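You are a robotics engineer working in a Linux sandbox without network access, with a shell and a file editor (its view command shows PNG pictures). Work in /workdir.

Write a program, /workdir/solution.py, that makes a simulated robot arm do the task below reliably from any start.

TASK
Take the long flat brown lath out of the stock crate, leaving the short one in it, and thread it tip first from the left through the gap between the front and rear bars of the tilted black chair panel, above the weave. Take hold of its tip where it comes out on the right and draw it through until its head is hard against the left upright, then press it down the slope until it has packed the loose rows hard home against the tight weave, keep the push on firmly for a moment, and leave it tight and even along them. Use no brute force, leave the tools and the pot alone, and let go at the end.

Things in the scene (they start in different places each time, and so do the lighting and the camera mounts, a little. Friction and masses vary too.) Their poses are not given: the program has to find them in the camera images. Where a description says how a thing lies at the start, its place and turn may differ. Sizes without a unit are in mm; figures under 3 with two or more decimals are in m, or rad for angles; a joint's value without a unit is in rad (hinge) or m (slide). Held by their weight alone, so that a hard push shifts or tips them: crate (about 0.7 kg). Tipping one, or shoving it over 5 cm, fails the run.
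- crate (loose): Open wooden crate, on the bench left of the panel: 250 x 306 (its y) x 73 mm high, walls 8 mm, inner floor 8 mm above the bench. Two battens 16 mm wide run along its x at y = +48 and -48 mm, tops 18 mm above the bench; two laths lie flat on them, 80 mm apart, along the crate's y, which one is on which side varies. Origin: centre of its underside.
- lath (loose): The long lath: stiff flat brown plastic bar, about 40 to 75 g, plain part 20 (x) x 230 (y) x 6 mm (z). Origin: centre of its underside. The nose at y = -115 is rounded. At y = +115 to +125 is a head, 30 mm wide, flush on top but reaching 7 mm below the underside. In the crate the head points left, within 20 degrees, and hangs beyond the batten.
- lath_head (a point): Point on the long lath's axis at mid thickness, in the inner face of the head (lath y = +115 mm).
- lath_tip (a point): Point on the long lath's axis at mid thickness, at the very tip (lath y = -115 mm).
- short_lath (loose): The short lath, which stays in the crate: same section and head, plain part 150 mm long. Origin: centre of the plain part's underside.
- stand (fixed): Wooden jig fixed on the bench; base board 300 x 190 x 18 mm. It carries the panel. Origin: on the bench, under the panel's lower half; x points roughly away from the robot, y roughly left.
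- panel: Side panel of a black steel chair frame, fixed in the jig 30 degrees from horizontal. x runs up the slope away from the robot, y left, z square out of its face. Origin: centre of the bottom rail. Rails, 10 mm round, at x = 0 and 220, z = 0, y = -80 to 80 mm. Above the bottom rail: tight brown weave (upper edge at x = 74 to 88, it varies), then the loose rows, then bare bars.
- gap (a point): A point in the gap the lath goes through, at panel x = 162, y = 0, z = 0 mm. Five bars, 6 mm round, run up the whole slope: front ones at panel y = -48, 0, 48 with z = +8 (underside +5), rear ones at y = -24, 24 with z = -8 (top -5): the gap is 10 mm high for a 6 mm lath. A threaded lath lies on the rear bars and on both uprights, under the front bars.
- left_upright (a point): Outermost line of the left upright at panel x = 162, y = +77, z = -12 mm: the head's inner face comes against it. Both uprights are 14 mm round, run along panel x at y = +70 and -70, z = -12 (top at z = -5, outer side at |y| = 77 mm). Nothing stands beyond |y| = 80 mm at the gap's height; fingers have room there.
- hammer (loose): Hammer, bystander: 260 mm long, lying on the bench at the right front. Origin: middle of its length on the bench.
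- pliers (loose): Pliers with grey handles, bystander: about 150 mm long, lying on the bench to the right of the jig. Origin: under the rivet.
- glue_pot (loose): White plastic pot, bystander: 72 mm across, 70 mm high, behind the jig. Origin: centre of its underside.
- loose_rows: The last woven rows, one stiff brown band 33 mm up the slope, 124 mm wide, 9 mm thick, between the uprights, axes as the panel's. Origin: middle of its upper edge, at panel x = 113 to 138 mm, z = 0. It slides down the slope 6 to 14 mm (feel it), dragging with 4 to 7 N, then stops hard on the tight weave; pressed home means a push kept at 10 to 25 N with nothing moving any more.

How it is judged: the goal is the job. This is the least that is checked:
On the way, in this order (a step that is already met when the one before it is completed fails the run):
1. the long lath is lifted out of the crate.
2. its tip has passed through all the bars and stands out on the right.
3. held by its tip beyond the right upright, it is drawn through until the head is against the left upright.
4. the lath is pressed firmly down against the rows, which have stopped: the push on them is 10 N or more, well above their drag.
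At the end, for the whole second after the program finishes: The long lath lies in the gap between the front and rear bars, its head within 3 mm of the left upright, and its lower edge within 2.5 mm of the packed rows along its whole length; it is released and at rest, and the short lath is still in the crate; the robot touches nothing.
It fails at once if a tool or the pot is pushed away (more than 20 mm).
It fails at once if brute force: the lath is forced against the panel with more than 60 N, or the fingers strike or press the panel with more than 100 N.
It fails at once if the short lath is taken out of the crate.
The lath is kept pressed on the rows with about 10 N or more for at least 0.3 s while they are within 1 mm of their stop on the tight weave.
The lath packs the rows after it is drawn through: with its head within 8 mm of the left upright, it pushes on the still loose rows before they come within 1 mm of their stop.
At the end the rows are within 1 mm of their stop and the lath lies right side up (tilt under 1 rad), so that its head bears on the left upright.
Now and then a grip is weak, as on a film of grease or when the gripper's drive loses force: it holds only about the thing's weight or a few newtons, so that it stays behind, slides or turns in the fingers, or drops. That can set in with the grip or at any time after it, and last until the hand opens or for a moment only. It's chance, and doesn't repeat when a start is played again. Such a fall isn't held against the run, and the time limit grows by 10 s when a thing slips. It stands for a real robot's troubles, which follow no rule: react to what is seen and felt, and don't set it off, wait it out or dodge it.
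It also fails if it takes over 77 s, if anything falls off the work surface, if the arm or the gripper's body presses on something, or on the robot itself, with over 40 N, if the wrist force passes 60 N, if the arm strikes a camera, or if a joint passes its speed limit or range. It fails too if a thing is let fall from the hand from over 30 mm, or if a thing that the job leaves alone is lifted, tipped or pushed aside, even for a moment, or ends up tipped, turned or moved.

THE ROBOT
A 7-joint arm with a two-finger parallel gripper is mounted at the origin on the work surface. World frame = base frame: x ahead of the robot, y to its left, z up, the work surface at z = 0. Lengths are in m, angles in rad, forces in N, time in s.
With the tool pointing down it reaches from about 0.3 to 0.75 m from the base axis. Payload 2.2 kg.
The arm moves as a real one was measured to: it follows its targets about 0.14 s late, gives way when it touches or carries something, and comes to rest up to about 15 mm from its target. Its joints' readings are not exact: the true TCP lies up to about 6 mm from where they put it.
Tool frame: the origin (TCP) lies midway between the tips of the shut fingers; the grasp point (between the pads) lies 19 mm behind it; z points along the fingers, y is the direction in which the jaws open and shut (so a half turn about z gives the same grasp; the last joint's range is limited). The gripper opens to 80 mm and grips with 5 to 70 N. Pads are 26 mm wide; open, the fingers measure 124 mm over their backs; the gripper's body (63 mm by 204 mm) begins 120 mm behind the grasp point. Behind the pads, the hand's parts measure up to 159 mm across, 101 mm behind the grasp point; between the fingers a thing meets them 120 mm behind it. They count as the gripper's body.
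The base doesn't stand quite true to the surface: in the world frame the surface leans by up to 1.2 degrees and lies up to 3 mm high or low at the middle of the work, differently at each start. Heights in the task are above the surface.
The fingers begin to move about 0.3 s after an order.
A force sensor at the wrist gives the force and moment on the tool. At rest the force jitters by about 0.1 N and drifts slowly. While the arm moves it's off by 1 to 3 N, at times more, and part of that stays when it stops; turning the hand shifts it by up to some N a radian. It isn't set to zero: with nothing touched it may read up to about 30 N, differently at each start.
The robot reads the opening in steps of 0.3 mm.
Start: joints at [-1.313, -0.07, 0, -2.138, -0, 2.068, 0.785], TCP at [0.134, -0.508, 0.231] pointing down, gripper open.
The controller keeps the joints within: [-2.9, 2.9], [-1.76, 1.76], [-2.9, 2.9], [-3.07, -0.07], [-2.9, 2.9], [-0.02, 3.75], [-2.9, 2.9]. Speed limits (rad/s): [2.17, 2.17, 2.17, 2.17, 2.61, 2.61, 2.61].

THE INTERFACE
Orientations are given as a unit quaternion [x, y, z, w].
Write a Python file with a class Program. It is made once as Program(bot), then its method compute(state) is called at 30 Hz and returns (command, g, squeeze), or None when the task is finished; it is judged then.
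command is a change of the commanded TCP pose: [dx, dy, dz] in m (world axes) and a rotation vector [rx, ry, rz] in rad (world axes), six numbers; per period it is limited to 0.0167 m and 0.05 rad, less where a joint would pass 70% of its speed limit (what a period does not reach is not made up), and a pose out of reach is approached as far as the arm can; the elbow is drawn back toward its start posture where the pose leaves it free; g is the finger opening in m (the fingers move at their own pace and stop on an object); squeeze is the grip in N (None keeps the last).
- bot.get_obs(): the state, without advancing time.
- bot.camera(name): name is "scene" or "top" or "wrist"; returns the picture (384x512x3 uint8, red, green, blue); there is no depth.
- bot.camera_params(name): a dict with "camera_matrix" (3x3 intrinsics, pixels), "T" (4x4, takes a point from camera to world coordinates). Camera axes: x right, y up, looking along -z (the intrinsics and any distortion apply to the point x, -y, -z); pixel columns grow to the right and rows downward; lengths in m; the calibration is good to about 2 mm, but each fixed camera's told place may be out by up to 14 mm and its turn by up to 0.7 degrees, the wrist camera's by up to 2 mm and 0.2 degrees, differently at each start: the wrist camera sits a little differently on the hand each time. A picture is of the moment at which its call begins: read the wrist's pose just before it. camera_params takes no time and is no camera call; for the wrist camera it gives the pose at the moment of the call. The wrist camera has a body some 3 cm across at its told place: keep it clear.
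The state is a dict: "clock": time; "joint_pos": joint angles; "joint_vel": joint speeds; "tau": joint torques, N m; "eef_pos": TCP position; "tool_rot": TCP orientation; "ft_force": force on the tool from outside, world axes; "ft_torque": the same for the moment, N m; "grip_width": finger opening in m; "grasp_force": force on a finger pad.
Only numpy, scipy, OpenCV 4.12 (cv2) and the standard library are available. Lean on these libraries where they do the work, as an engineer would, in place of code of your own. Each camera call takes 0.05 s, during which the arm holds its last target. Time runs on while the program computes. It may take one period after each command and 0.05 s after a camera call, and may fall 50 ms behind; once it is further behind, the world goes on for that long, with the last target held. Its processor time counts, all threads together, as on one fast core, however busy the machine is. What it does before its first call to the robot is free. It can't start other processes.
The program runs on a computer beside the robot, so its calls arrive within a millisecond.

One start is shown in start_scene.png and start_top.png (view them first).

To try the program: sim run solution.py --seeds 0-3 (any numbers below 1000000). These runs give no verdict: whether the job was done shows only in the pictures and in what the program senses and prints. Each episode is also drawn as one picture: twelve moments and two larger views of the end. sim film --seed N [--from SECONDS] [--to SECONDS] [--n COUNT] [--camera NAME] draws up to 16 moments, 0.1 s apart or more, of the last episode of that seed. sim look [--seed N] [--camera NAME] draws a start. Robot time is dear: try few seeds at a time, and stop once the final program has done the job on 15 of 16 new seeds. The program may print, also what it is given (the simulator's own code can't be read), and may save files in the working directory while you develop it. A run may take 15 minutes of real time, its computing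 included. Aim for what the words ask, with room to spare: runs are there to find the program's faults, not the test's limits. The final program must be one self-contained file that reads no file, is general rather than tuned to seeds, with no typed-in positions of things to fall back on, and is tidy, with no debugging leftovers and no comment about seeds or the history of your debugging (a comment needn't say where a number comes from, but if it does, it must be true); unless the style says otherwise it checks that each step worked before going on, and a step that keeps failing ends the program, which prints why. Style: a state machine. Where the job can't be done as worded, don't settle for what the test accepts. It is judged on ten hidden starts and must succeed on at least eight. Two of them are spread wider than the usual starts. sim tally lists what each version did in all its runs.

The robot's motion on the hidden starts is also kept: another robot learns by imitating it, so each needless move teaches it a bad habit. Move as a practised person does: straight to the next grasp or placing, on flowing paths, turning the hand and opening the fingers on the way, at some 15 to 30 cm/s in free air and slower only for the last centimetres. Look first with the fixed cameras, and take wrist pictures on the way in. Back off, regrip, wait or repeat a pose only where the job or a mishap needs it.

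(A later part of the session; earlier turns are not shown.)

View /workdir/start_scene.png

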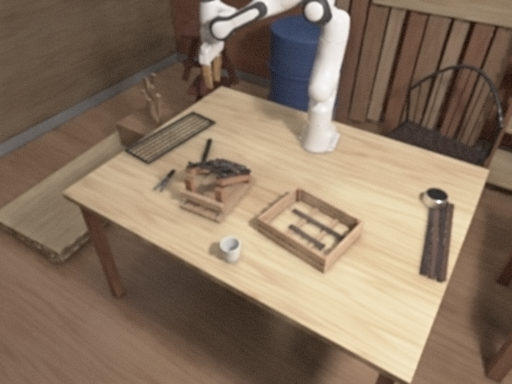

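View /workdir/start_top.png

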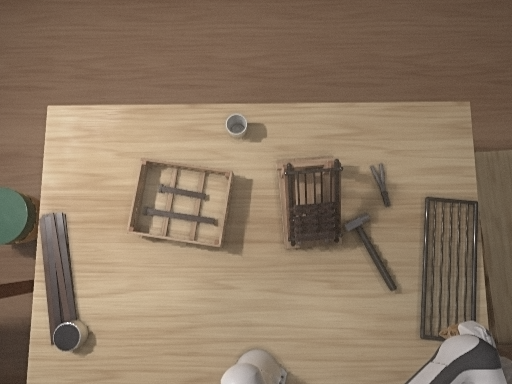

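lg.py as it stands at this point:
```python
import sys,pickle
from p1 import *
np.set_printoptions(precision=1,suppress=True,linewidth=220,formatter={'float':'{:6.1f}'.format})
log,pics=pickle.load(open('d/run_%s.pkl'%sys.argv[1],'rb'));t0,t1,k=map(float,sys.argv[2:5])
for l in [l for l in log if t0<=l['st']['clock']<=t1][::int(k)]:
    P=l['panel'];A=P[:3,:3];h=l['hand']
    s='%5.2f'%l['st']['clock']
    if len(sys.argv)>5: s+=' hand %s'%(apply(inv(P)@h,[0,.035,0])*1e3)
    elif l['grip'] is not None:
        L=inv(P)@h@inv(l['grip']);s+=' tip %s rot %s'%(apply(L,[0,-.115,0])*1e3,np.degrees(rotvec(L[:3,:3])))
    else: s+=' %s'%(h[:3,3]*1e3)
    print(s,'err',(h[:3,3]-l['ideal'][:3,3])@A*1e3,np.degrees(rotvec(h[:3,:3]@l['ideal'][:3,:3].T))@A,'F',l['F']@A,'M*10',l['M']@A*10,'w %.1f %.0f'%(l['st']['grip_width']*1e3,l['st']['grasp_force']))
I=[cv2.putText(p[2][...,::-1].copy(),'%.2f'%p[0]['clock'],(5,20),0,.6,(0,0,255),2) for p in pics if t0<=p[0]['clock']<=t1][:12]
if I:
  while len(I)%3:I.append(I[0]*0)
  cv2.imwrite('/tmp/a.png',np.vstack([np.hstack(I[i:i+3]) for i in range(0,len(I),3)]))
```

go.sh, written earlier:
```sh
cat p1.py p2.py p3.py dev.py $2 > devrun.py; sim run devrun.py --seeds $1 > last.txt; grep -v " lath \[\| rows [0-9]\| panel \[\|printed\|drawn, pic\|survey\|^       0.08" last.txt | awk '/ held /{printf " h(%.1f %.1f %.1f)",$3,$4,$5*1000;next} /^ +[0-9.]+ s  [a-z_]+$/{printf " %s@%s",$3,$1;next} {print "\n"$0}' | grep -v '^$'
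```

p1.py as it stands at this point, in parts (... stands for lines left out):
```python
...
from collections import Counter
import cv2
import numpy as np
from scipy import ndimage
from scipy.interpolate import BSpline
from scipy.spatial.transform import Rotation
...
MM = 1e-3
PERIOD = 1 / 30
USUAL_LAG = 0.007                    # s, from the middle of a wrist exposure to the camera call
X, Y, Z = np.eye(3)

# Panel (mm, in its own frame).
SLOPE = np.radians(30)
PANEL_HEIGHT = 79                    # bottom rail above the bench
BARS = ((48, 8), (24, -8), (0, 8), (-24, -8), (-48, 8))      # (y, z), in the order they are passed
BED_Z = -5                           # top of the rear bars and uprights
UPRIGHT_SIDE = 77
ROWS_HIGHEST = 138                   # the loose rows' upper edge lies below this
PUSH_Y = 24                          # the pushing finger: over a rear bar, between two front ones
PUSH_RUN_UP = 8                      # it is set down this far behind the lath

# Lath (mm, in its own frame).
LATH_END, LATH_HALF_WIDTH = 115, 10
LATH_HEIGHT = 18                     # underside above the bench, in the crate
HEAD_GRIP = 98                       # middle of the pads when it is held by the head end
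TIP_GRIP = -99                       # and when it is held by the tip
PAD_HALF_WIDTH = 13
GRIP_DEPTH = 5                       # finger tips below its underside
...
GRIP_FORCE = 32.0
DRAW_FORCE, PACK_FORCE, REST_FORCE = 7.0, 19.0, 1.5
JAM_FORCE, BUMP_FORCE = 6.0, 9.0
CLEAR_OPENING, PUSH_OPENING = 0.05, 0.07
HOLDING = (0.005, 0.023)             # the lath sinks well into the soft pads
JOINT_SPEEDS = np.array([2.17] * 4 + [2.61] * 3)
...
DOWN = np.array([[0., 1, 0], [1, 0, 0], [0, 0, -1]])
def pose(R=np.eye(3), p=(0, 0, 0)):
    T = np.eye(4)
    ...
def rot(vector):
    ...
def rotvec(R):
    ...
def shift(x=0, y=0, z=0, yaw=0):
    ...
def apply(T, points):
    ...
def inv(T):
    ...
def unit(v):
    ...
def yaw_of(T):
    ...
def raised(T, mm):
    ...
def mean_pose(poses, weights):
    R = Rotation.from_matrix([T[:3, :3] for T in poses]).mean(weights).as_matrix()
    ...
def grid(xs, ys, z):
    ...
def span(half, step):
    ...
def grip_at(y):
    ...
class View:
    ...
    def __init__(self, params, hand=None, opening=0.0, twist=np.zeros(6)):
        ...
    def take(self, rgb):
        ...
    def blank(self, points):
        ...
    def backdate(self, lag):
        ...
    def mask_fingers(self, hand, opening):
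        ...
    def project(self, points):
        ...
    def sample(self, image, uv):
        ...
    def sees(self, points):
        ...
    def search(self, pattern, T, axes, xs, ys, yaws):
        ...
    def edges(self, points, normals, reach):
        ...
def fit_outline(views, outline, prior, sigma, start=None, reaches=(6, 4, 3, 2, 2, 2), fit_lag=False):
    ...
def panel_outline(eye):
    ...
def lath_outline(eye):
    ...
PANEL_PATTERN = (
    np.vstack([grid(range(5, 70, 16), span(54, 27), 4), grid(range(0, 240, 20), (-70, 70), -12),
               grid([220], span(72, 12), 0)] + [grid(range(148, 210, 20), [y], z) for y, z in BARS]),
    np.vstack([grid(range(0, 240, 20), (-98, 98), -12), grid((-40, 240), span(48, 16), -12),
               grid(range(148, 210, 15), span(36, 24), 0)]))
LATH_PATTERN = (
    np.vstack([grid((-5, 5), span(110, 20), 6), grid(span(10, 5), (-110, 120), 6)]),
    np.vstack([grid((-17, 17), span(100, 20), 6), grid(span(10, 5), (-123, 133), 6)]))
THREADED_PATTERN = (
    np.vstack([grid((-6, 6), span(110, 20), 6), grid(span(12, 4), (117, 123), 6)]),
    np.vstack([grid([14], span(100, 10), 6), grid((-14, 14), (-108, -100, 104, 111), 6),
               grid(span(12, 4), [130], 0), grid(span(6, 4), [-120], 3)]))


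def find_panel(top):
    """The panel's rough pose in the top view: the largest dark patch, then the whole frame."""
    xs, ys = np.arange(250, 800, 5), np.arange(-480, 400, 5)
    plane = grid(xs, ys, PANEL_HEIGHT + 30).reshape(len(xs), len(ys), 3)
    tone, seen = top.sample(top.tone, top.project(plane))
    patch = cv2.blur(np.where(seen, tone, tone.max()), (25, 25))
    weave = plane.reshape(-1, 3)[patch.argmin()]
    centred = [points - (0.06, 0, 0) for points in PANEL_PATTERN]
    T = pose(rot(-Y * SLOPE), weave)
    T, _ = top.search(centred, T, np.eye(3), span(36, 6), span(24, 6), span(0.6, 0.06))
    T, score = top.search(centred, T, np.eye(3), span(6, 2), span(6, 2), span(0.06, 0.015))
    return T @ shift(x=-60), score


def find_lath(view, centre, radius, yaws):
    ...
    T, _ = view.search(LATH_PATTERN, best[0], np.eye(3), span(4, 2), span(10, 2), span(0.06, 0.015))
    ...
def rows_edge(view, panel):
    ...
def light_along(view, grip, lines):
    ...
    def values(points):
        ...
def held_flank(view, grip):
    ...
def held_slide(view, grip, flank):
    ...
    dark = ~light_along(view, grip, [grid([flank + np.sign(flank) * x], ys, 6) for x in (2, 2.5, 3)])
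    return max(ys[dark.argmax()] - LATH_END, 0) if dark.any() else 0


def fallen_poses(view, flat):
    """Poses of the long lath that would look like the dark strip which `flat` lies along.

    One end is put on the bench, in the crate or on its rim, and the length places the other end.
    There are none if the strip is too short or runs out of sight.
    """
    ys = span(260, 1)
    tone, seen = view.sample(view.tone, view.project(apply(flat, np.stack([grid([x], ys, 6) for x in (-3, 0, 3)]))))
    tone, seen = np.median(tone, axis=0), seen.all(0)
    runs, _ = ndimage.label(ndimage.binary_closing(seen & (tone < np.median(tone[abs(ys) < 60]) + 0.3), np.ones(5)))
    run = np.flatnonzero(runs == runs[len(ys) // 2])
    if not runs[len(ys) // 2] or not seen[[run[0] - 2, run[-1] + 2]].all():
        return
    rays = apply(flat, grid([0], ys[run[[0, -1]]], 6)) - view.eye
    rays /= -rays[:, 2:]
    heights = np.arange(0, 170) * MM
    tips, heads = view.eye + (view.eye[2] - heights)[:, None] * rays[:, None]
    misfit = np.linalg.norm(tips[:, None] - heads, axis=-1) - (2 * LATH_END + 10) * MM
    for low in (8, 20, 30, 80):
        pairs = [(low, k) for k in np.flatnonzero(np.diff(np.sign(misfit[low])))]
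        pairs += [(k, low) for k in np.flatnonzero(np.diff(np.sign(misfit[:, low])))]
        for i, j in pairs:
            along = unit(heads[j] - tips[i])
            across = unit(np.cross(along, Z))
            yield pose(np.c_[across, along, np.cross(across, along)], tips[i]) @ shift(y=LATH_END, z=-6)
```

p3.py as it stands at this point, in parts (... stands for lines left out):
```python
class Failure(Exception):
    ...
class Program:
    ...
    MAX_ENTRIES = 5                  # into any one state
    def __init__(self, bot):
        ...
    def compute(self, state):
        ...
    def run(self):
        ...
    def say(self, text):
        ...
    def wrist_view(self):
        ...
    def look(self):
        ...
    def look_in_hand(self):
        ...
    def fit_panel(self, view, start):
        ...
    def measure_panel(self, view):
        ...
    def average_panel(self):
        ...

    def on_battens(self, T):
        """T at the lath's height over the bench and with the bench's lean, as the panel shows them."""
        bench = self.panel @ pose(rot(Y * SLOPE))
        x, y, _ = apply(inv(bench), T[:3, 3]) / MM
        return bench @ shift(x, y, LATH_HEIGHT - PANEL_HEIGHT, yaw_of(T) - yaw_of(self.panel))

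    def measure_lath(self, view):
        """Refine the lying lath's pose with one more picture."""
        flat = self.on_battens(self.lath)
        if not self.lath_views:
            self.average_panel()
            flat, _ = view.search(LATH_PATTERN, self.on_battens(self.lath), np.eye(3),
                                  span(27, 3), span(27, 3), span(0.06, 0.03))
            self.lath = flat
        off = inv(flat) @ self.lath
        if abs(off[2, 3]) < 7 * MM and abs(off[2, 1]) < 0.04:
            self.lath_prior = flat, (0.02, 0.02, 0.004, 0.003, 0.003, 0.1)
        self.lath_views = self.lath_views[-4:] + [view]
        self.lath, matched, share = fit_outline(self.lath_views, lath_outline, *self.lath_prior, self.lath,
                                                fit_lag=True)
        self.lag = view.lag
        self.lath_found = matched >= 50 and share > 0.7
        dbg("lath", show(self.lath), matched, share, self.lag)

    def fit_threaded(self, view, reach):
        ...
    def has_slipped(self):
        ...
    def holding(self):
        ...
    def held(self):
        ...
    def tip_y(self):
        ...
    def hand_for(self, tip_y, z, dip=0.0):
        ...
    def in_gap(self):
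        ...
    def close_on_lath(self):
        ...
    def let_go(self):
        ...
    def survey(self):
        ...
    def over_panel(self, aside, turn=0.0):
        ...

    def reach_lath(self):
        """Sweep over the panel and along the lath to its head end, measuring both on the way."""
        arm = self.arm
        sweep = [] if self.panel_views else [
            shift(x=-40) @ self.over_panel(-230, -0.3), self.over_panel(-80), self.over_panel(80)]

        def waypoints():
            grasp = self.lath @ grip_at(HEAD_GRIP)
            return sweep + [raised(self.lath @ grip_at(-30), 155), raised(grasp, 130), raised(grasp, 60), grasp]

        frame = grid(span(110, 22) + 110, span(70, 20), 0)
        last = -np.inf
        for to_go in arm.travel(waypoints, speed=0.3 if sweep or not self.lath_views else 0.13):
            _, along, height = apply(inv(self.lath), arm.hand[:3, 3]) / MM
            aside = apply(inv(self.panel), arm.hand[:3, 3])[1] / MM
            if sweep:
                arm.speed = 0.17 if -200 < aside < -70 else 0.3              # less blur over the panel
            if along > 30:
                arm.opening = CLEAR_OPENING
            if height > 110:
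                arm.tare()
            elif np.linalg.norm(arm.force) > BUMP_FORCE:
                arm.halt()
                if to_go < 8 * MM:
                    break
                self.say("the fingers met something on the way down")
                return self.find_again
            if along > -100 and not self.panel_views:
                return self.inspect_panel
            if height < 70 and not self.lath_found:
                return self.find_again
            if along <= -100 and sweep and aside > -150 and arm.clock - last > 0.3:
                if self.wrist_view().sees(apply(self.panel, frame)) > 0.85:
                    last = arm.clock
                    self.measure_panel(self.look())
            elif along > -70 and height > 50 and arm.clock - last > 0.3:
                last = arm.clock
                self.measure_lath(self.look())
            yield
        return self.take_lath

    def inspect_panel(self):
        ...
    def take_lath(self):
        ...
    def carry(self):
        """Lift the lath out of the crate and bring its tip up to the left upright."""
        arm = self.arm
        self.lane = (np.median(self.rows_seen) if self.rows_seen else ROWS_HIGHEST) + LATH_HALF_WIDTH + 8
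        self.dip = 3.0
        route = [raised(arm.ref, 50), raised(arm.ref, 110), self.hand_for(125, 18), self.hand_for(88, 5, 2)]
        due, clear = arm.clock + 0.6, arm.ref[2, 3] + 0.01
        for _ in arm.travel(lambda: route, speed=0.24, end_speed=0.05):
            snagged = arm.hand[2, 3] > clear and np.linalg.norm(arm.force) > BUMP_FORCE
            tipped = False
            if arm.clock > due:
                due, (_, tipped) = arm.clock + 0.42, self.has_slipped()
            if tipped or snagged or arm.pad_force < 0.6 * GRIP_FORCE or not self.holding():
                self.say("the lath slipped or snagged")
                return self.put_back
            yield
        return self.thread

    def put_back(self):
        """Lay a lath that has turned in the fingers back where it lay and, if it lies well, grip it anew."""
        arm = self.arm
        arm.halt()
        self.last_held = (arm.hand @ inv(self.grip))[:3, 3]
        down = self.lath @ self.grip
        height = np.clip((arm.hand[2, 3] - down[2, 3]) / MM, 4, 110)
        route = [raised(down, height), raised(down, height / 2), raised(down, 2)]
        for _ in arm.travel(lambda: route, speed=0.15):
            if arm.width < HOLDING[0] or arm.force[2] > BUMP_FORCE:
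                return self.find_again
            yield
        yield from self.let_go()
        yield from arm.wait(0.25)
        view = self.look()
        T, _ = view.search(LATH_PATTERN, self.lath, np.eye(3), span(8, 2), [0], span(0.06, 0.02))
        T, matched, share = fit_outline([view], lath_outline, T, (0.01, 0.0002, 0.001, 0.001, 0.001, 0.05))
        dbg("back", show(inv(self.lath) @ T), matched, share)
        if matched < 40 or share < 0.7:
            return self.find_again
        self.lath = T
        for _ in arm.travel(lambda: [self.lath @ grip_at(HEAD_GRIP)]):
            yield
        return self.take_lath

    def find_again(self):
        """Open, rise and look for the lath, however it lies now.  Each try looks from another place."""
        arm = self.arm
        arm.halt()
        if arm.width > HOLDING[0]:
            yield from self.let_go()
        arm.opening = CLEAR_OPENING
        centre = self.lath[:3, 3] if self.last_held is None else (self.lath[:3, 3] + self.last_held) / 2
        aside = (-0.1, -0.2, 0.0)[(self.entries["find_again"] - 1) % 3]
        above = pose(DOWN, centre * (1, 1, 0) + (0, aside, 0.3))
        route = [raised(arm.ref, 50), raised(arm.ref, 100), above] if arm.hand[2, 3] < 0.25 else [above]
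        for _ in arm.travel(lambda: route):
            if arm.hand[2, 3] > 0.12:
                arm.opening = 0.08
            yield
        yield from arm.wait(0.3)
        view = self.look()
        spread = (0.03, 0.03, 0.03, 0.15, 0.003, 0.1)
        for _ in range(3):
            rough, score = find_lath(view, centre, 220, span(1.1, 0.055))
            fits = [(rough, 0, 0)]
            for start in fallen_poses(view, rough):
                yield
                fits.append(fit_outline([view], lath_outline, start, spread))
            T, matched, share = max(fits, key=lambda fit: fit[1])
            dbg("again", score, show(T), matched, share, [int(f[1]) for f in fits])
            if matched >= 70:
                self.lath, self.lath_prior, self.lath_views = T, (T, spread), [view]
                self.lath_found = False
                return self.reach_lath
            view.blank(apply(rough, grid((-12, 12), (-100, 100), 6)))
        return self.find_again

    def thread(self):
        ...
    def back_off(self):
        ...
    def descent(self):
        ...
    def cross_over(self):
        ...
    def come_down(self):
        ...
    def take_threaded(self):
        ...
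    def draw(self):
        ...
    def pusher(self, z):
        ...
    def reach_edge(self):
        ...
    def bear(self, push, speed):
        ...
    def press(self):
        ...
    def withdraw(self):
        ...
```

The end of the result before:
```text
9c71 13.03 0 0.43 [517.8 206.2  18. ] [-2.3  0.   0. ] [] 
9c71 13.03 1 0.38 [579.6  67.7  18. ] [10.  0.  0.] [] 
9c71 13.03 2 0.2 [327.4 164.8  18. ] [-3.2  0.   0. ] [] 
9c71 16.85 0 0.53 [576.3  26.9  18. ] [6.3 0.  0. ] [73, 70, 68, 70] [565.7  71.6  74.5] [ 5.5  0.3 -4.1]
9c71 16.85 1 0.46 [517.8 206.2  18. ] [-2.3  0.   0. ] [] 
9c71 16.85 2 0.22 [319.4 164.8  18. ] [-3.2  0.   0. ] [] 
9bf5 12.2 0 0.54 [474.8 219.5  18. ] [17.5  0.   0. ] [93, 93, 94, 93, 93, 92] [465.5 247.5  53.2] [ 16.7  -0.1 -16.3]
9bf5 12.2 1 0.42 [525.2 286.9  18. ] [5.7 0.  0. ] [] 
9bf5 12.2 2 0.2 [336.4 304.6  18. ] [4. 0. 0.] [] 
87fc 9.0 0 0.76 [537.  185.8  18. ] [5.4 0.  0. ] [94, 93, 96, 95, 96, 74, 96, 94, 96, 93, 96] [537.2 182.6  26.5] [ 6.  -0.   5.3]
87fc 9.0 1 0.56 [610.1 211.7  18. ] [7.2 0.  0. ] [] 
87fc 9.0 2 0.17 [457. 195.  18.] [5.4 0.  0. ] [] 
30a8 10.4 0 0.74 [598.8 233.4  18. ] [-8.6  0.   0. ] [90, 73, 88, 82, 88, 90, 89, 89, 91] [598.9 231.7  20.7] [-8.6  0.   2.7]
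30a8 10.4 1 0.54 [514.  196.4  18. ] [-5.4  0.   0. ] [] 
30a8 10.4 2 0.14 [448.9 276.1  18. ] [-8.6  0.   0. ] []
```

```bash
cd /workdir; sed 's/-6.0/17.0/' f4.py > f5.py; sed 's/-6.0/-11.0/' f4.py > f6.py
cat > f2.py <<'E'

_D = Program
class Program(_D):
    t0 = None
    def carry(s):
        if s.t0 is None: s.t0 = s.arm.clock
        return (yield from super().carry())
    def compute(s, st):
        r = super().compute(st)
        if r is not None and s.t0 is not None and 1.5 <= st['clock'] - s.t0 < 1.8: r = (r[0], 0.03, r[2])
        return r
E
sh go.sh 18 f2.py; sh go.sh 19 f5.py; sh go.sh 20 f6.py
```

```text
seed 18: stopped at 20.22 s: the force at the wrist passed 60 N (20.22 s)
  peaks (forces smoothed over 0.04 s; joint_speed as a share of its limit): {'wrist_N': 60.94, 'joint_speed': 0.39}
 reach_lath@0.1 take_lath@5.5
       6.25 closed 0.0173 [ 0.61 98.39 -7.81] [-0.3   0.   -0.06] [-0.6  -0.52 -1.35]
       6.25 flank 10.0 0.0149 [ 442.65 -114.9    79.05] [-10.52 -30.32   0.42] [519.29 224.29  22.12] [ 2.52 -0.51  0.3 ]
 carry@6.2 h(4.9 -0.2 17.3) h(0.9 -0.5 17.3) h(3.9 -0.5 17.3)
      8.2 s  the lath slipped or snagged
 put_back@8.2 find_again@8.7
       10.90 again 0.5756 [611.25 -14.22   7.78] [-8.82  0.92 24.4 ] 88 0.9072 [0, 88, 88]
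 reach_lath@10.9 find_again@13.4
       15.98 again 0.5994 [ 648.18 -162.49   68.98] [-4.11  0.46 35.47] 47 0.4845 [0, 47]
       15.98 again 0.4854 [598.45 -25.54  18.  ] [-11.75   0.     0.  ] 0 0 [0]
       15.98 again 0.1601 [ 478.69 -142.17   18.  ] [-44.69   0.     0.  ] 0 0 [0]
 find_again@16.0
       17.87 again 0.6552 [ 645.48 -182.69  -10.14] [53.43 -1.94 17.47] 79 0.8144 [0, 79, 75, 74]
 reach_lath@17.9
1 run
seed 19: ran (26.8 s)
  peaks (forces smoothed over 0.04 s; joint_speed as a share of its limit): {'wrist_N': 19.78, 'joint_speed': 0.49}
 reach_lath@0.1 take_lath@5.7
       6.42 closed 0.0173 [ 0.84 98.87 -7.8 ] [-0.28  0.   -0.04] [-0.13 -0.03 -0.8 ]
       6.42 flank 11.0 0.0117 [431.7  -29.41  77.31] [-11.11 -30.14   0.85] [458.63 315.78  20.17] [-0.12 -0.23  0.68]
 carry@6.4 h(3.9 -0.8 17.3) h(0.0 -1.5 17.3) h(3.9 -1.8 17.3) h(0.0 -1.2 17.3) thread@8.6 back_off@9.3 h(6.4 -2.0 17.3)
      9.3 s  the tip stopped at y = 80 mm, the lath slid 6 mm
 thread@9.7 back_off@10.2 h(0.0 -2.8 17.3)
     10.2 s  the tip stopped at y = 80 mm, the lath slid 0 mm
 thread@10.6 back_off@11.1 h(0.0 -2.0 17.3)
     11.1 s  the tip stopped at y = 80 mm, the lath slid 0 mm
 thread@11.5 h(0.0 -0.5 17.3) h(0.0 -1.2 17.3) h(2.0 -0.8 17.3) h(1.0 -1.8 17.3) cross_over@14.8
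       15.45 threaded [136.2   -0.32  -5.23] [ 0.02 -0.   -0.01] 54 0.6835
       15.77 threaded [136.12  -0.81  -8.85] [ 0.02 -0.    0.08] 60 0.6186
 take_threaded@16.9
       17.65 closed 0.017 [   4.26 -101.57   -8.79] [ 0.2  -0.14 -0.56] [-0.02  0.1   0.  ]
 draw@17.6
       18.95 drawn -2.8051 [-0.25  7.33  0.74] 0.017
 reach_edge@19.4 press@21.4
       23.58 pressed -24.7273 [18.72  1.44  3.62] [131.73  25.11 -11.5 ]
 withdraw@24.2
       25.45 threaded [126.08 -38.8   -6.59] [-0.05  0.    0.01] 66 0.6804
     25.4 s  head -0.3 mm from the upright, rows moved 8.5 mm, skew -0.1 degrees
 done@25.4
    d/run_44e7.pkl
1 run
seed 20: ran (16.08 s)
  peaks (forces smoothed over 0.04 s; joint_speed as a share of its limit): {'wrist_N': 7.21, 'joint_speed': 0.43}
 reach_lath@0.1 take_lath@5.9
       6.62 closed 0.0173 [ 0.37 98.35 -7.7 ] [-0.2   0.01 -0.02] [-0.4  -0.78 -0.91]
       6.62 flank 11.0 0.0 [463.39 -78.89  79.77] [  0.59 -30.38  -0.92] [588.14 283.57  19.64] [ 9.34 -0.25 -0.92]
 carry@6.6 h(0.8 -0.8 17.3) h(0.8 -1.0 17.3) h(0.3 -1.0 17.3) h(1.3 0.5 17.3) thread@8.7 h(1.3 1.2 17.3) h(1.3 0.0 17.3) h(1.8 1.2 17.3) h(2.3 1.8 17.3) cross_over@12.1
       12.77 threaded [119.99 -15.9   -4.95] [-5.6  0.   0. ] 12 0.1429
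       13.08 threaded [115.72  -9.72  -5.04] [-5.6  0.  -0. ] 8 0.0941
     13.6 s  the threaded lath is not where it was expected
 withdraw@13.6
       14.73 threaded [117.33  42.37  -5.02] [ 0.59 -0.    0.  ] 23 0.2805
     14.7 s  giving up: the lath is not to be seen in the panel
    d/run_5344.pkl
1 run
```

View /workdir/pics/film_41_18.png

```bash
cd /workdir; ls -t pics | head -4; python3 lg.py 5344 8.6 15 5 | cut -c1-190; sim film --seed 18 --from 7.6 --to 20.2 --n 12 --camera wrist
```

View /tmp/a.png

```text
The path /workdir/pics/film_41_18.png does not exist. Please provide a valid path.
```

```text
film_42_20.png
film_41_19.png
film_40_18.png
film_39_17.png
 8.67 tip [ 132.5   91.3    5.3] rot [   0.5    0.1   -0.1] err [  -2.1   -0.0    0.8] [  -0.0    0.1   -0.0] F [   0.0    0.0    0.0] M*10 [   0.0    0.0    0.0] w 17.3 32
 8.83 tip [ 133.5   84.6    5.2] rot [   0.1   -0.3   -0.1] err [  -0.9    0.2    1.4] [   0.3   -0.2   -0.1] F [   0.4    0.3    0.1] M*10 [   0.5   -0.4   -0.1] w 17.3 32
 9.00 tip [ 130.4   78.1    8.1] rot [  -1.3    0.1   -0.1] err [  -4.1    0.1    1.8] [   0.4    0.1   -0.1] F [   0.4    0.5    0.1] M*10 [   1.1   -0.0   -0.4] w 17.3 32
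 9.17 tip [ 131.2   71.5   11.4] rot [  -2.5    0.1   -0.0] err [  -3.4    0.8    3.2] [   0.3    0.1   -0.0] F [   0.2    0.8   -0.0] M*10 [   1.7    0.1   -0.5] w 17.3 32
 9.33 tip [ 134.1   60.8   12.1] rot [  -3.2   -0.2   -0.2] err [   0.1   -0.5    3.6] [  -0.1   -0.2   -0.2] F [   0.4    1.0    0.3] M*10 [   2.1   -0.0   -0.7] w 17.3 32
 9.55 tip [ 135.8   45.5    9.8] rot [  -3.5   -0.3   -0.8] err [   4.1    0.9    0.9] [  -0.5   -0.3   -0.8] F [   1.1    1.0    0.8] M*10 [   2.1   -0.6   -0.9] w 17.3 32
 9.72 tip [ 136.2   30.4    4.1] rot [  -3.2    0.0    0.0] err [   1.5    0.9   -3.8] [  -0.1    0.0    0.0] F [   0.5    1.0    1.3] M*10 [   2.1    0.0   -0.5] w 17.3 32
 9.88 tip [ 136.0   14.4    3.3] rot [  -3.3    0.1   -0.0] err [   1.3    0.2   -5.0] [  -0.1    0.1   -0.0] F [   0.4    1.0    1.0] M*10 [   1.8   -0.1   -0.7] w 17.3 32
10.10 tip [ 135.4   -4.6    7.9] rot [  -3.4   -0.0   -0.0] err [   0.7    0.3   -0.6] [  -0.0   -0.0   -0.0] F [   0.5    0.8    0.7] M*10 [   2.0   -0.3   -0.7] w 17.3 32
10.27 tip [ 135.3  -18.9    8.7] rot [  -3.4   -0.1    0.2] err [   0.0   -0.1    0.1] [  -0.0   -0.0    0.2] F [   0.5    1.0    0.8] M*10 [   2.5   -0.0   -0.7] w 17.3 32
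10.43 tip [ 135.9  -33.8    7.9] rot [  -3.2   -0.1    0.2] err [   0.4    0.1   -0.1] [   0.0   -0.1    0.2] F [   0.6    1.5    1.9] M*10 [   3.1   -0.0   -0.7] w 17.3 32
10.60 tip [ 135.9  -48.3    7.1] rot [  -2.9   -0.1    0.1] err [   0.6    0.7    0.4] [   0.1   -0.1    0.1] F [   0.7    1.9    1.8] M*10 [   3.8   -0.1   -0.6] w 17.3 32
10.82 tip [ 135.0  -65.7    5.1] rot [  -2.3   -0.0   -0.0] err [   0.3    1.4    0.7] [   0.1   -0.0   -0.0] F [   0.5    2.6    2.3] M*10 [   4.9   -0.1   -0.5] w 17.3 32
10.98 tip [ 135.5  -80.4    2.4] rot [  -1.6   -0.0    0.1] err [   0.5    1.1    0.4] [   0.2   -0.0    0.1] F [   0.4    3.1    2.6] M*10 [   6.4    0.0   -0.4] w 17.3 32
11.15 tip [ 135.2  -93.3    0.5] rot [  -1.0   -0.1   -0.0] err [   0.5    1.2    0.7] [   0.2   -0.1   -0.0] F [   0.5    3.7    3.5] M*10 [   8.2    0.1   -0.3] w 17.3 32
11.37 tip [ 135.6 -104.1   -1.2] rot [  -0.4   -0.1    0.1] err [   0.3    2.4    1.3] [   0.1   -0.1    0.1] F [   0.5    4.7    4.4] M*10 [  10.4    0.0   -0.0] w 17.3 32
11.53 tip [ 135.4 -111.1   -2.8] rot [  -0.0   -0.0    0.1] err [   0.3    1.5    1.0] [   0.2   -0.0    0.1] F [   0.6    4.8    4.8] M*10 [  12.5   -0.0   -0.2] w 17.3 32
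11.70 tip [ 135.2 -115.3   -3.5] rot [   0.1   -0.1    0.1] err [   0.2    0.8    0.7] [   0.1   -0.1    0.1] F [   0.8    5.6    5.2] M*10 [  13.8   -0.1   -0.1] w 17.3 32
11.87 tip [ 135.0 -116.2   -3.5] rot [   0.1   -0.1    0.0] err [   0.1    0.4    0.7] [   0.1   -0.1    0.0] F [   0.5    5.8    5.4] M*10 [  13.8   -0.3   -0.1] w 17.3 32
12.03 tip [ 132.7 -121.8   -3.0] rot [  -0.2    0.1   -0.2] err [  -1.2   -5.4    0.2] [  -0.2    0.1   -0.2] F [   0.7    0.8    1.1] M*10 [   1.9   -0.9    0.2] w 26.4 0
12.20 tip [ 131.8 -122.8   -3.0] rot [  -0.2    0.1   -0.3] err [  -1.9   -6.5   -1.0] [  -0.2    0.1   -0.3] F [   0.1   -0.2   -0.3] M*10 [  -0.4   -0.2   -0.1] w 42.9 0
12.37 tip [ 134.6 -117.3   -0.8] rot [  -0.0    0.1    0.1] err [  -0.5   -1.0   -7.2] [  -0.0    0.1    0.1] F [  -0.2    0.4   -1.2] M*10 [   0.6    0.3   -0.0] w 49.7 0
12.53 tip [ 138.4 -119.0   21.1] rot [  -0.2    0.2   -0.0] err [   3.7   -1.3   -6.9] [  -0.2    0.2   -0.0] F [   0.1    0.5   -1.8] M*10 [   0.2   -0.3   -0.1] w 50.0 0
12.70 tip [ 138.3 -123.9   50.5] rot [  -0.0   -0.2    0.0] err [   3.4    0.8    2.8] [  -0.0   -0.2    0.0] F [   0.3    0.8    0.1] M*10 [   1.0   -0.6   -0.1] w 50.0 0
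12.92 tip [ 132.1 -149.8   65.8] rot [  -0.1   -0.1   -0.0] err [  -2.6    0.1    4.1] [  -0.2   -0.1   -0.0] F [  -0.3    1.6    0.2] M*10 [   1.6    0.3    0.0] w 50.0 0
13.08 tip [ 129.8 -190.1   67.5] rot [  -0.4    0.1   -0.1] err [  -5.0   -4.3    0.9] [  -0.4    0.1   -0.1] F [  -0.1    1.0   -0.3] M*10 [   0.3   -0.1   -0.0] w 50.0 0
13.30 tip [ 131.1 -233.3   68.6] rot [  -0.0   -0.0   -0.2] err [  -3.7    1.4    3.1] [  -0.1   -0.0   -0.2] F [   0.3    0.8   -0.3] M*10 [   0.6   -0.1   -0.0] w 50.0 0
13.47 tip [ 133.1 -266.1   66.7] rot [   0.7   -0.4   -0.1] err [  -2.0    2.3    7.1] [   0.7   -0.4   -0.1] F [   0.3   -0.6    0.4] M*10 [  -0.6   -0.2    0.1] w 50.0 0
13.63 tip [ 132.3 -291.3   58.7] rot [   0.7   -0.3   -0.3] err [   0.0    0.0    0.0] [   0.0    0.0    0.0] F [   0.1   -0.2    0.4] M*10 [  -1.1    0.2    0.1] w 50.0 0
13.80 tip [ 136.8 -297.3   52.7] rot [   0.0    0.5    0.5] err [   1.4   -6.1  -10.6] [  -0.7    0.8    0.8] F [  -0.2   -1.4   -1.6] M*10 [  -2.1    0.3    0.1] w 50.0 0
13.97 tip [ 140.8 -290.1   61.8] rot [   0.4    0.4    0.2] err [   6.4    1.0  -11.9] [  -0.3    0.7    0.6] F [   0.6    1.3   -1.5] M*10 [   1.4   -1.3    0.1] w 50.0 0
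14.13 tip [ 135.4 -293.4   89.0] rot [   0.8    0.0   -0.4] err [   3.7   -5.2   -4.6] [   0.1    0.3   -0.1] F [   0.0   -0.8   -1.2] M*10 [  -1.8    0.1    0.0] w 50.0 0
14.30 tip [ 135.5 -277.4  113.7] rot [   1.4   -1.0   -0.3] err [   3.2    0.7    5.4] [   0.7   -0.7   -0.0] F [  -0.5   -0.0    1.1] M*10 [  -0.8   -0.1    0.1] w 50.0 0
14.47 tip [ 132.5 -257.3  118.5] rot [   1.3   -0.8   -0.2] err [  -0.8    3.6    4.9] [   0.5   -0.4    0.1] F [   0.3    0.0    0.1] M*10 [  -0.3    0.5    0.2] w 50.0 0
14.63 tip [ 131.8 -240.2  116.4] rot [   1.3   -0.3   -0.2] err [  -2.3    5.0    5.1] [   0.5    0.0    0.1] F [   0.0    0.8   -0.1] M*10 [   0.6    0.1    0.1] w 50.0 0
picture: /workdir/pics/part_2_18.png
```

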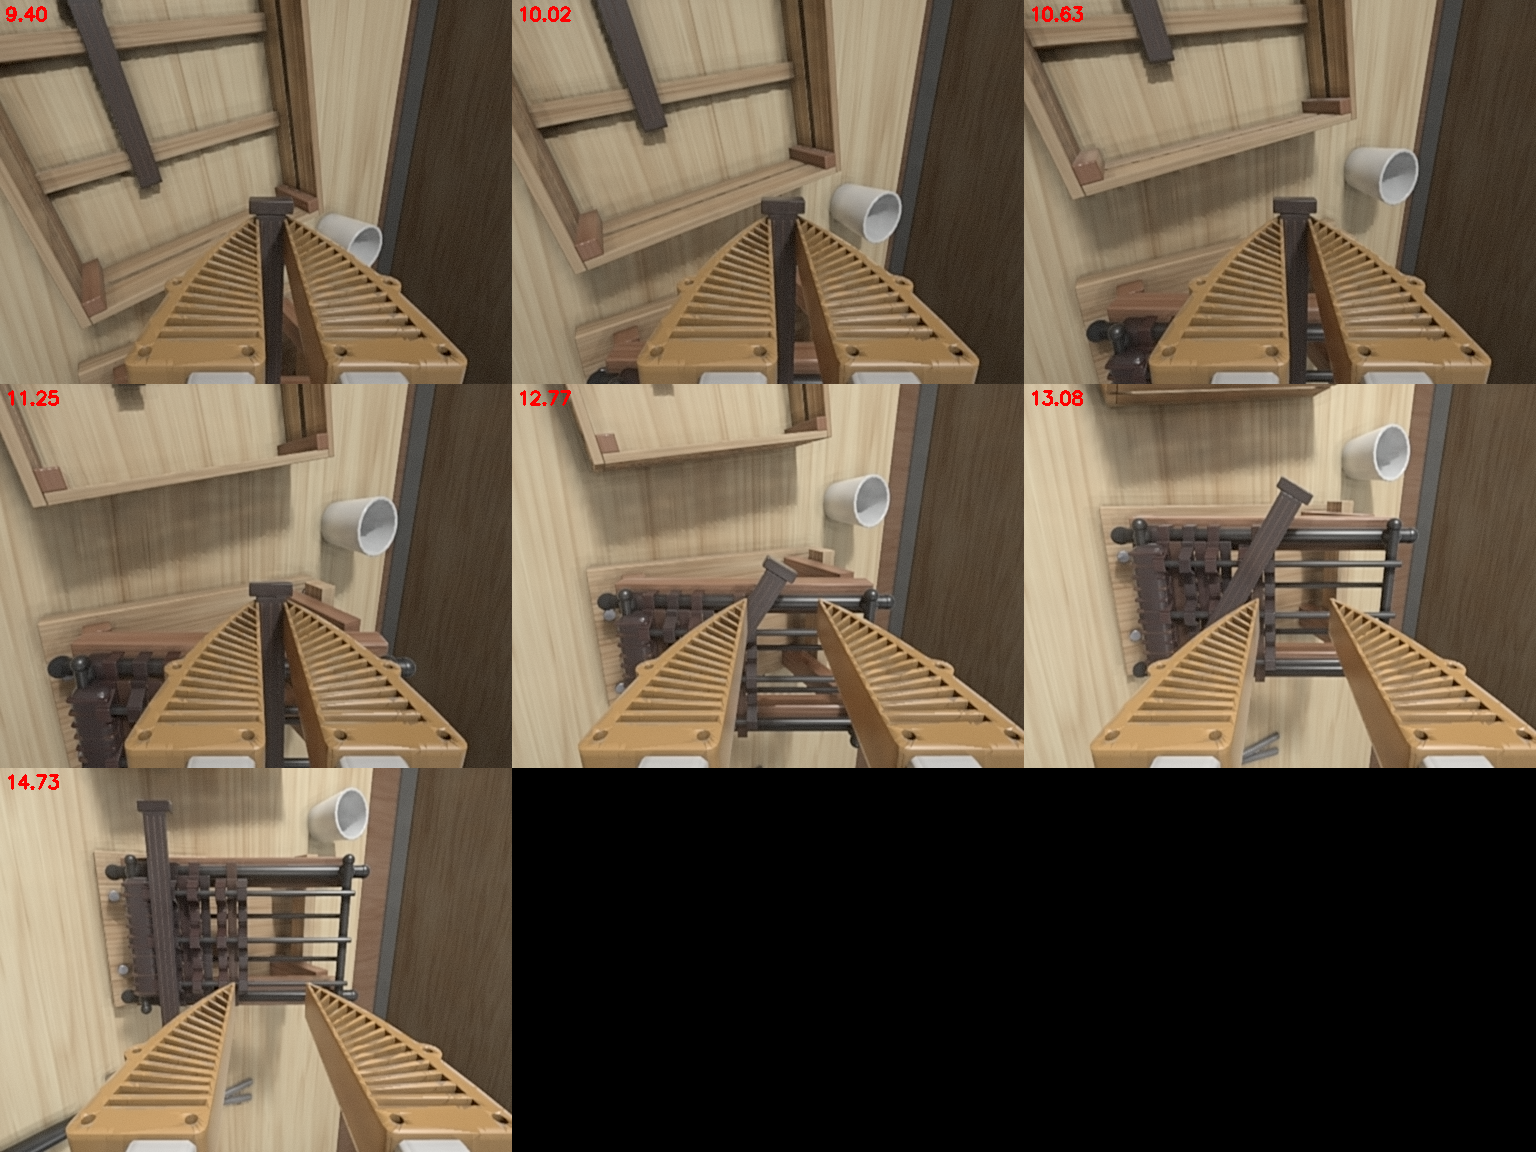

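View /workdir/pics/part_2_18.png

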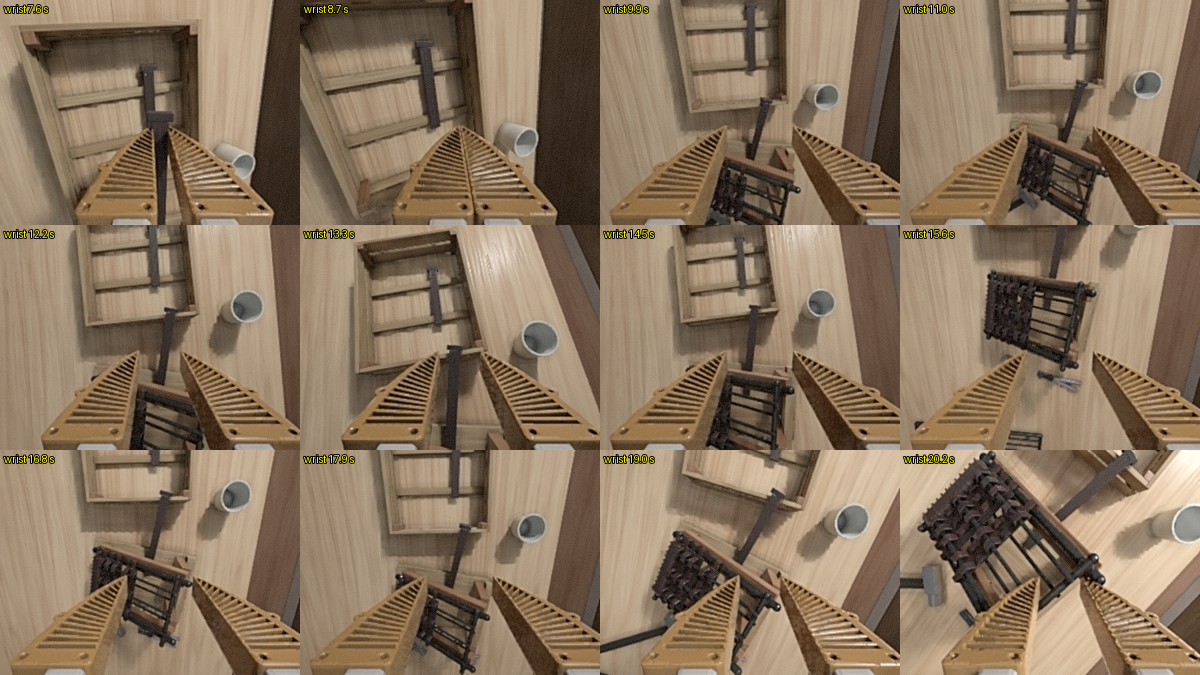

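```bash
cd /workdir; python3 - <<'E'
s=open('p1.py').read()
a=s.index('    One end is put on');b=s.index('    ys = span(260, 1)')
s=s[:a]+'''    One end is put on the bench, in the crate or on its rim, and the length places the other end.
    There are none if the strip is too short or its head is out of sight.
    """
'''+s[b:]
a=s.index('    if not runs[len(ys) // 2] or')
s=s[:a]+'''    if not runs[len(ys) // 2] or not seen[run[-1] + 2]:
        return
    rays = apply(flat, grid([0], ys[run[[0, -1]]], 6)) - view.eye
    rays /= -rays[:, 2:]
    length = (2 * LATH_END + 10) * MM
    tips, heads = view.eye + (view.eye[2] - np.arange(170) * MM)[:, None] * rays[:, None]    # by height, mm
    ends = []
    if seen[run[0] - 2]:
        crossing = np.sign(np.linalg.norm(tips[:, None] - heads, axis=-1) - length)
        for low in (8, 20, 30, 80):
            ends += [(tips[low], heads[k]) for k in np.flatnonzero(np.diff(crossing[low]))]
            ends += [(tips[k], heads[low]) for k in np.flatnonzero(np.diff(crossing[:, low]))]
    else:
        for tip, head in ((24, 80), (24, 13), (80, 20)):
            line = heads[tip] + np.outer(np.arange(100, 400) * MM, unit(tips[tip] - heads[tip]))
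            ends.append((line[abs(np.linalg.norm(line - heads[head], axis=1) - length).argmin()], heads[head]))
    for tip, head in ends:
        along = unit(head - tip)
        across = unit(np.cross(along, Z))
        yield pose(np.c_[across, along, np.cross(across, along)], tip) @ shift(y=LATH_END, z=-6)
'''
s=s.replace("ROWS_HIGHEST = 138 ","JIG_SIDE = 95\nROWS_HIGHEST = 138 ")
s=s.replace("def find_panel(top)","PANEL_HULL = np.vstack([grid((-35, 250), (-90, 90), z) for z in (-40, 12)])\n\n\ndef find_panel(top)").replace(")]))\n\n\nPANEL_HULL",")]))\nPANEL_HULL")
open('p1.py','w').write(s)
s=open('p3.py').read()
s=s.replace('''        flat = self.on_battens(self.lath)
        if not self.lath_views:''','''        view.blank(apply(self.panel, PANEL_HULL))
        flat = self.on_battens(self.lath)
        if not self.lath_views:''')
s=s.replace('''        view = self.look()
        spread = (0.03, 0.03, 0.03, 0.15, 0.003, 0.1)''','''        view = self.look()
        view.blank(apply(self.panel, PANEL_HULL))
        spread = (0.03, 0.03, 0.015, 0.1, 0.003, 0.1)''')
s=s.replace("            if matched >= 70:\n","            if matched >= (45 if self.under_panel(T) else 70):\n")
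s=s.replace("find_lath(view, centre, 220,","find_lath(view, centre, 250,")
s=s.replace('''    def measure_lath(''','''    def under_panel(self, lath):
        """How far (mm) a fallen lath's tip reaches in under the panel."""
        return max(JIG_SIDE - apply(inv(self.panel) @ lath, -Y * LATH_END * MM)[1] / MM, 0)

    def measure_lath(''')
s=s.replace('''        route = [raised(arm.ref, 50), raised(arm.ref, 110), self.hand_for(125, 18), self.hand_for(88, 5, 2)]
''','''        out = self.under_panel(self.lath)
        free = pose(p=self.lath[:3, 1] * (out + 20) * MM) @ raised(arm.ref, 5) if out else arm.ref
        route = [raised(arm.ref, 5), free] if out else []
        route += [raised(free, 50), raised(free, 110), self.hand_for(125, 18), self.hand_for(88, 5, 2)]
''')
s=s.replace('''            if height > 110:
                arm.tare()
            elif np.linalg.norm(arm.force) > BUMP_FORCE:''','''            if sweep and height > 110:
                arm.tare()
            elif np.linalg.norm(arm.force) > BUMP_FORCE:''')
s=s.replace('''        last = -np.inf
        for to_go in arm.travel(waypoints''','''        last = -np.inf
        arm.tare()
        for to_go in arm.travel(waypoints''')
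s=s.replace("            return sweep + [raised(self.lath @ grip_at(-30), 155), raised(grasp, 130), raised(grasp, 60), grasp]","""            along = [raised(self.lath @ grip_at(-30), 155)] if not self.under_panel(self.lath) else []
            return sweep + along + [raised(grasp, 130), raised(grasp, 60), grasp]""") if 0 else s
s=s.replace("        def waypoints():\n            grasp = self.lath @ grip_at(HEAD_GRIP)\n            return sweep + [raised(self.lath @ grip_at(-30), 155)","        first = 60 if self.lath_views else -30\n\n        def waypoints():\n            grasp = self.lath @ grip_at(HEAD_GRIP)\n            return sweep + [raised(self.lath @ grip_at(first), 155)").replace("self.over_panel(80)]\n\n        first","self.over_panel(80)]\n        first")
s=s.replace("            if along > 30:\n","            if along > 30 and height < 150:\n")
s=s.replace("elif along > -70 and height > 50 and","elif along > -70 and 50 < height < 220 and")
s=s.replace("""            if arm.hand[2, 3] > 0.12:
                arm.opening = 0.08""","""            if arm.hand[2, 3] > 0.2:
                arm.opening = 0.08""")
s=s.replace("self.lath_views = self.lath_views[-4:] + [view]","self.lath_views = self.lath_views[:1] + self.lath_views[1:][-3:] + [view]")
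open('p3.py','w').write(s)
E
sh go.sh 18 f2.py; grep " lath \[" last.txt
```

```text
seed 18: ran (32.45 s)
  peaks (forces smoothed over 0.04 s; joint_speed as a share of its limit): {'wrist_N': 20.36, 'joint_speed': 0.62}
 reach_lath@0.1 take_lath@5.5
       6.25 closed 0.0173 [ 0.61 98.39 -7.81] [-0.3   0.   -0.06] [-0.6  -0.52 -1.35]
       6.25 flank 10.0 0.0149 [ 442.65 -114.9    79.05] [-10.52 -30.32   0.42] [519.29 224.29  22.12] [ 2.52 -0.51  0.3 ]
 carry@6.2 h(4.9 -0.2 17.3) h(0.9 -0.5 17.3) h(3.9 -0.5 17.3)
      8.2 s  the lath slipped or snagged
 put_back@8.2 find_again@8.7
       10.93 again 0.5676 [603.56 -17.78  39.48] [-11.63  -0.1   14.5 ] 71 0.9467 [0, 71, 70, 66]
 reach_lath@10.9 take_lath@13.5
       14.27 closed 0.0173 [  1.   100.02  -3.07] [ 0.   -0.1   0.41] [-1.47 -1.2   3.95]
       14.27 flank 10.25 0.0 [ 442.96 -112.22   79.7 ] [-10.27 -30.7    0.4 ] [601.34 -15.86  51.25] [-11.56  -0.09  14.92]
 carry@14.3 h(2.0 -0.5 17.3) h(1.0 -0.5 17.3) h(3.0 -0.5 17.3) h(3.5 0.0 17.3) h(4.0 -0.2 17.3) thread@16.9 h(3.5 0.2 17.3) h(4.0 0.5 17.3) h(3.5 1.8 17.3) h(3.0 0.0 17.3) cross_over@20.1
       20.83 threaded [138.64  -3.05  -5.  ] [-2.13 -0.    0.  ] 71 0.7978
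       21.15 threaded [138.88  -4.13  -7.25] [-2.04  0.    0.05] 71 0.732
 take_threaded@22.4
       23.17 closed 0.017 [   0.82 -100.33   -9.53] [ 0.02  0.21 -0.21] [-0.33 -0.75 -0.65]
 draw@23.2
       24.47 drawn -4.7518 [ 0.13  7.2  -0.13] 0.017
 reach_edge@24.9 press@26.9
       29.17 pressed -26.8937 [19.24  1.75  1.9 ] [129.67  23.72 -11.7 ]
 withdraw@29.8
       31.10 threaded [125.61 -39.41  -6.  ] [-0.07  0.01 -0.01] 65 0.6701
     31.1 s  head 0.0 mm from the upright, rows moved 9.5 mm, skew -0.0 degrees
 done@31.1
    d/run_5211.pkl
1 run
       4.02 lath [518.9  227.41  21.73] [ 2.58 -0.5   0.27] 77 0.9059 0.0067
       4.33 lath [519.08 226.49  20.33] [ 2.52 -0.5   0.26] 164 0.8913 0.0065
       4.65 lath [519.22 223.55  21.93] [ 2.48 -0.5   0.27] 247 0.879 0.0172
       4.97 lath [519.29 224.29  22.12] [ 2.52 -0.51  0.3 ] 318 0.8641 0.0149
       11.40 lath [601.69 -16.4   48.4 ] [-11.59  -0.12  15.3 ] 134 0.9178 0.0045
       11.72 lath [600.91 -16.81  52.01] [-11.8   -0.06  13.84] 199 0.9045 0.0045
       12.03 lath [600.87 -16.2   52.67] [-11.58  -0.11  15.17] 267 0.9051 0.0056
       12.35 lath [600.85 -16.28  52.55] [-11.56  -0.1   15.05] 336 0.9081 0.0068
       12.67 lath [601.2  -15.93  51.46] [-11.56  -0.09  15.39] 345 0.9151 0.0015
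       12.98 lath [601.34 -15.86  51.25] [-11.56  -0.09  14.92] 343 0.9003 0.0
```

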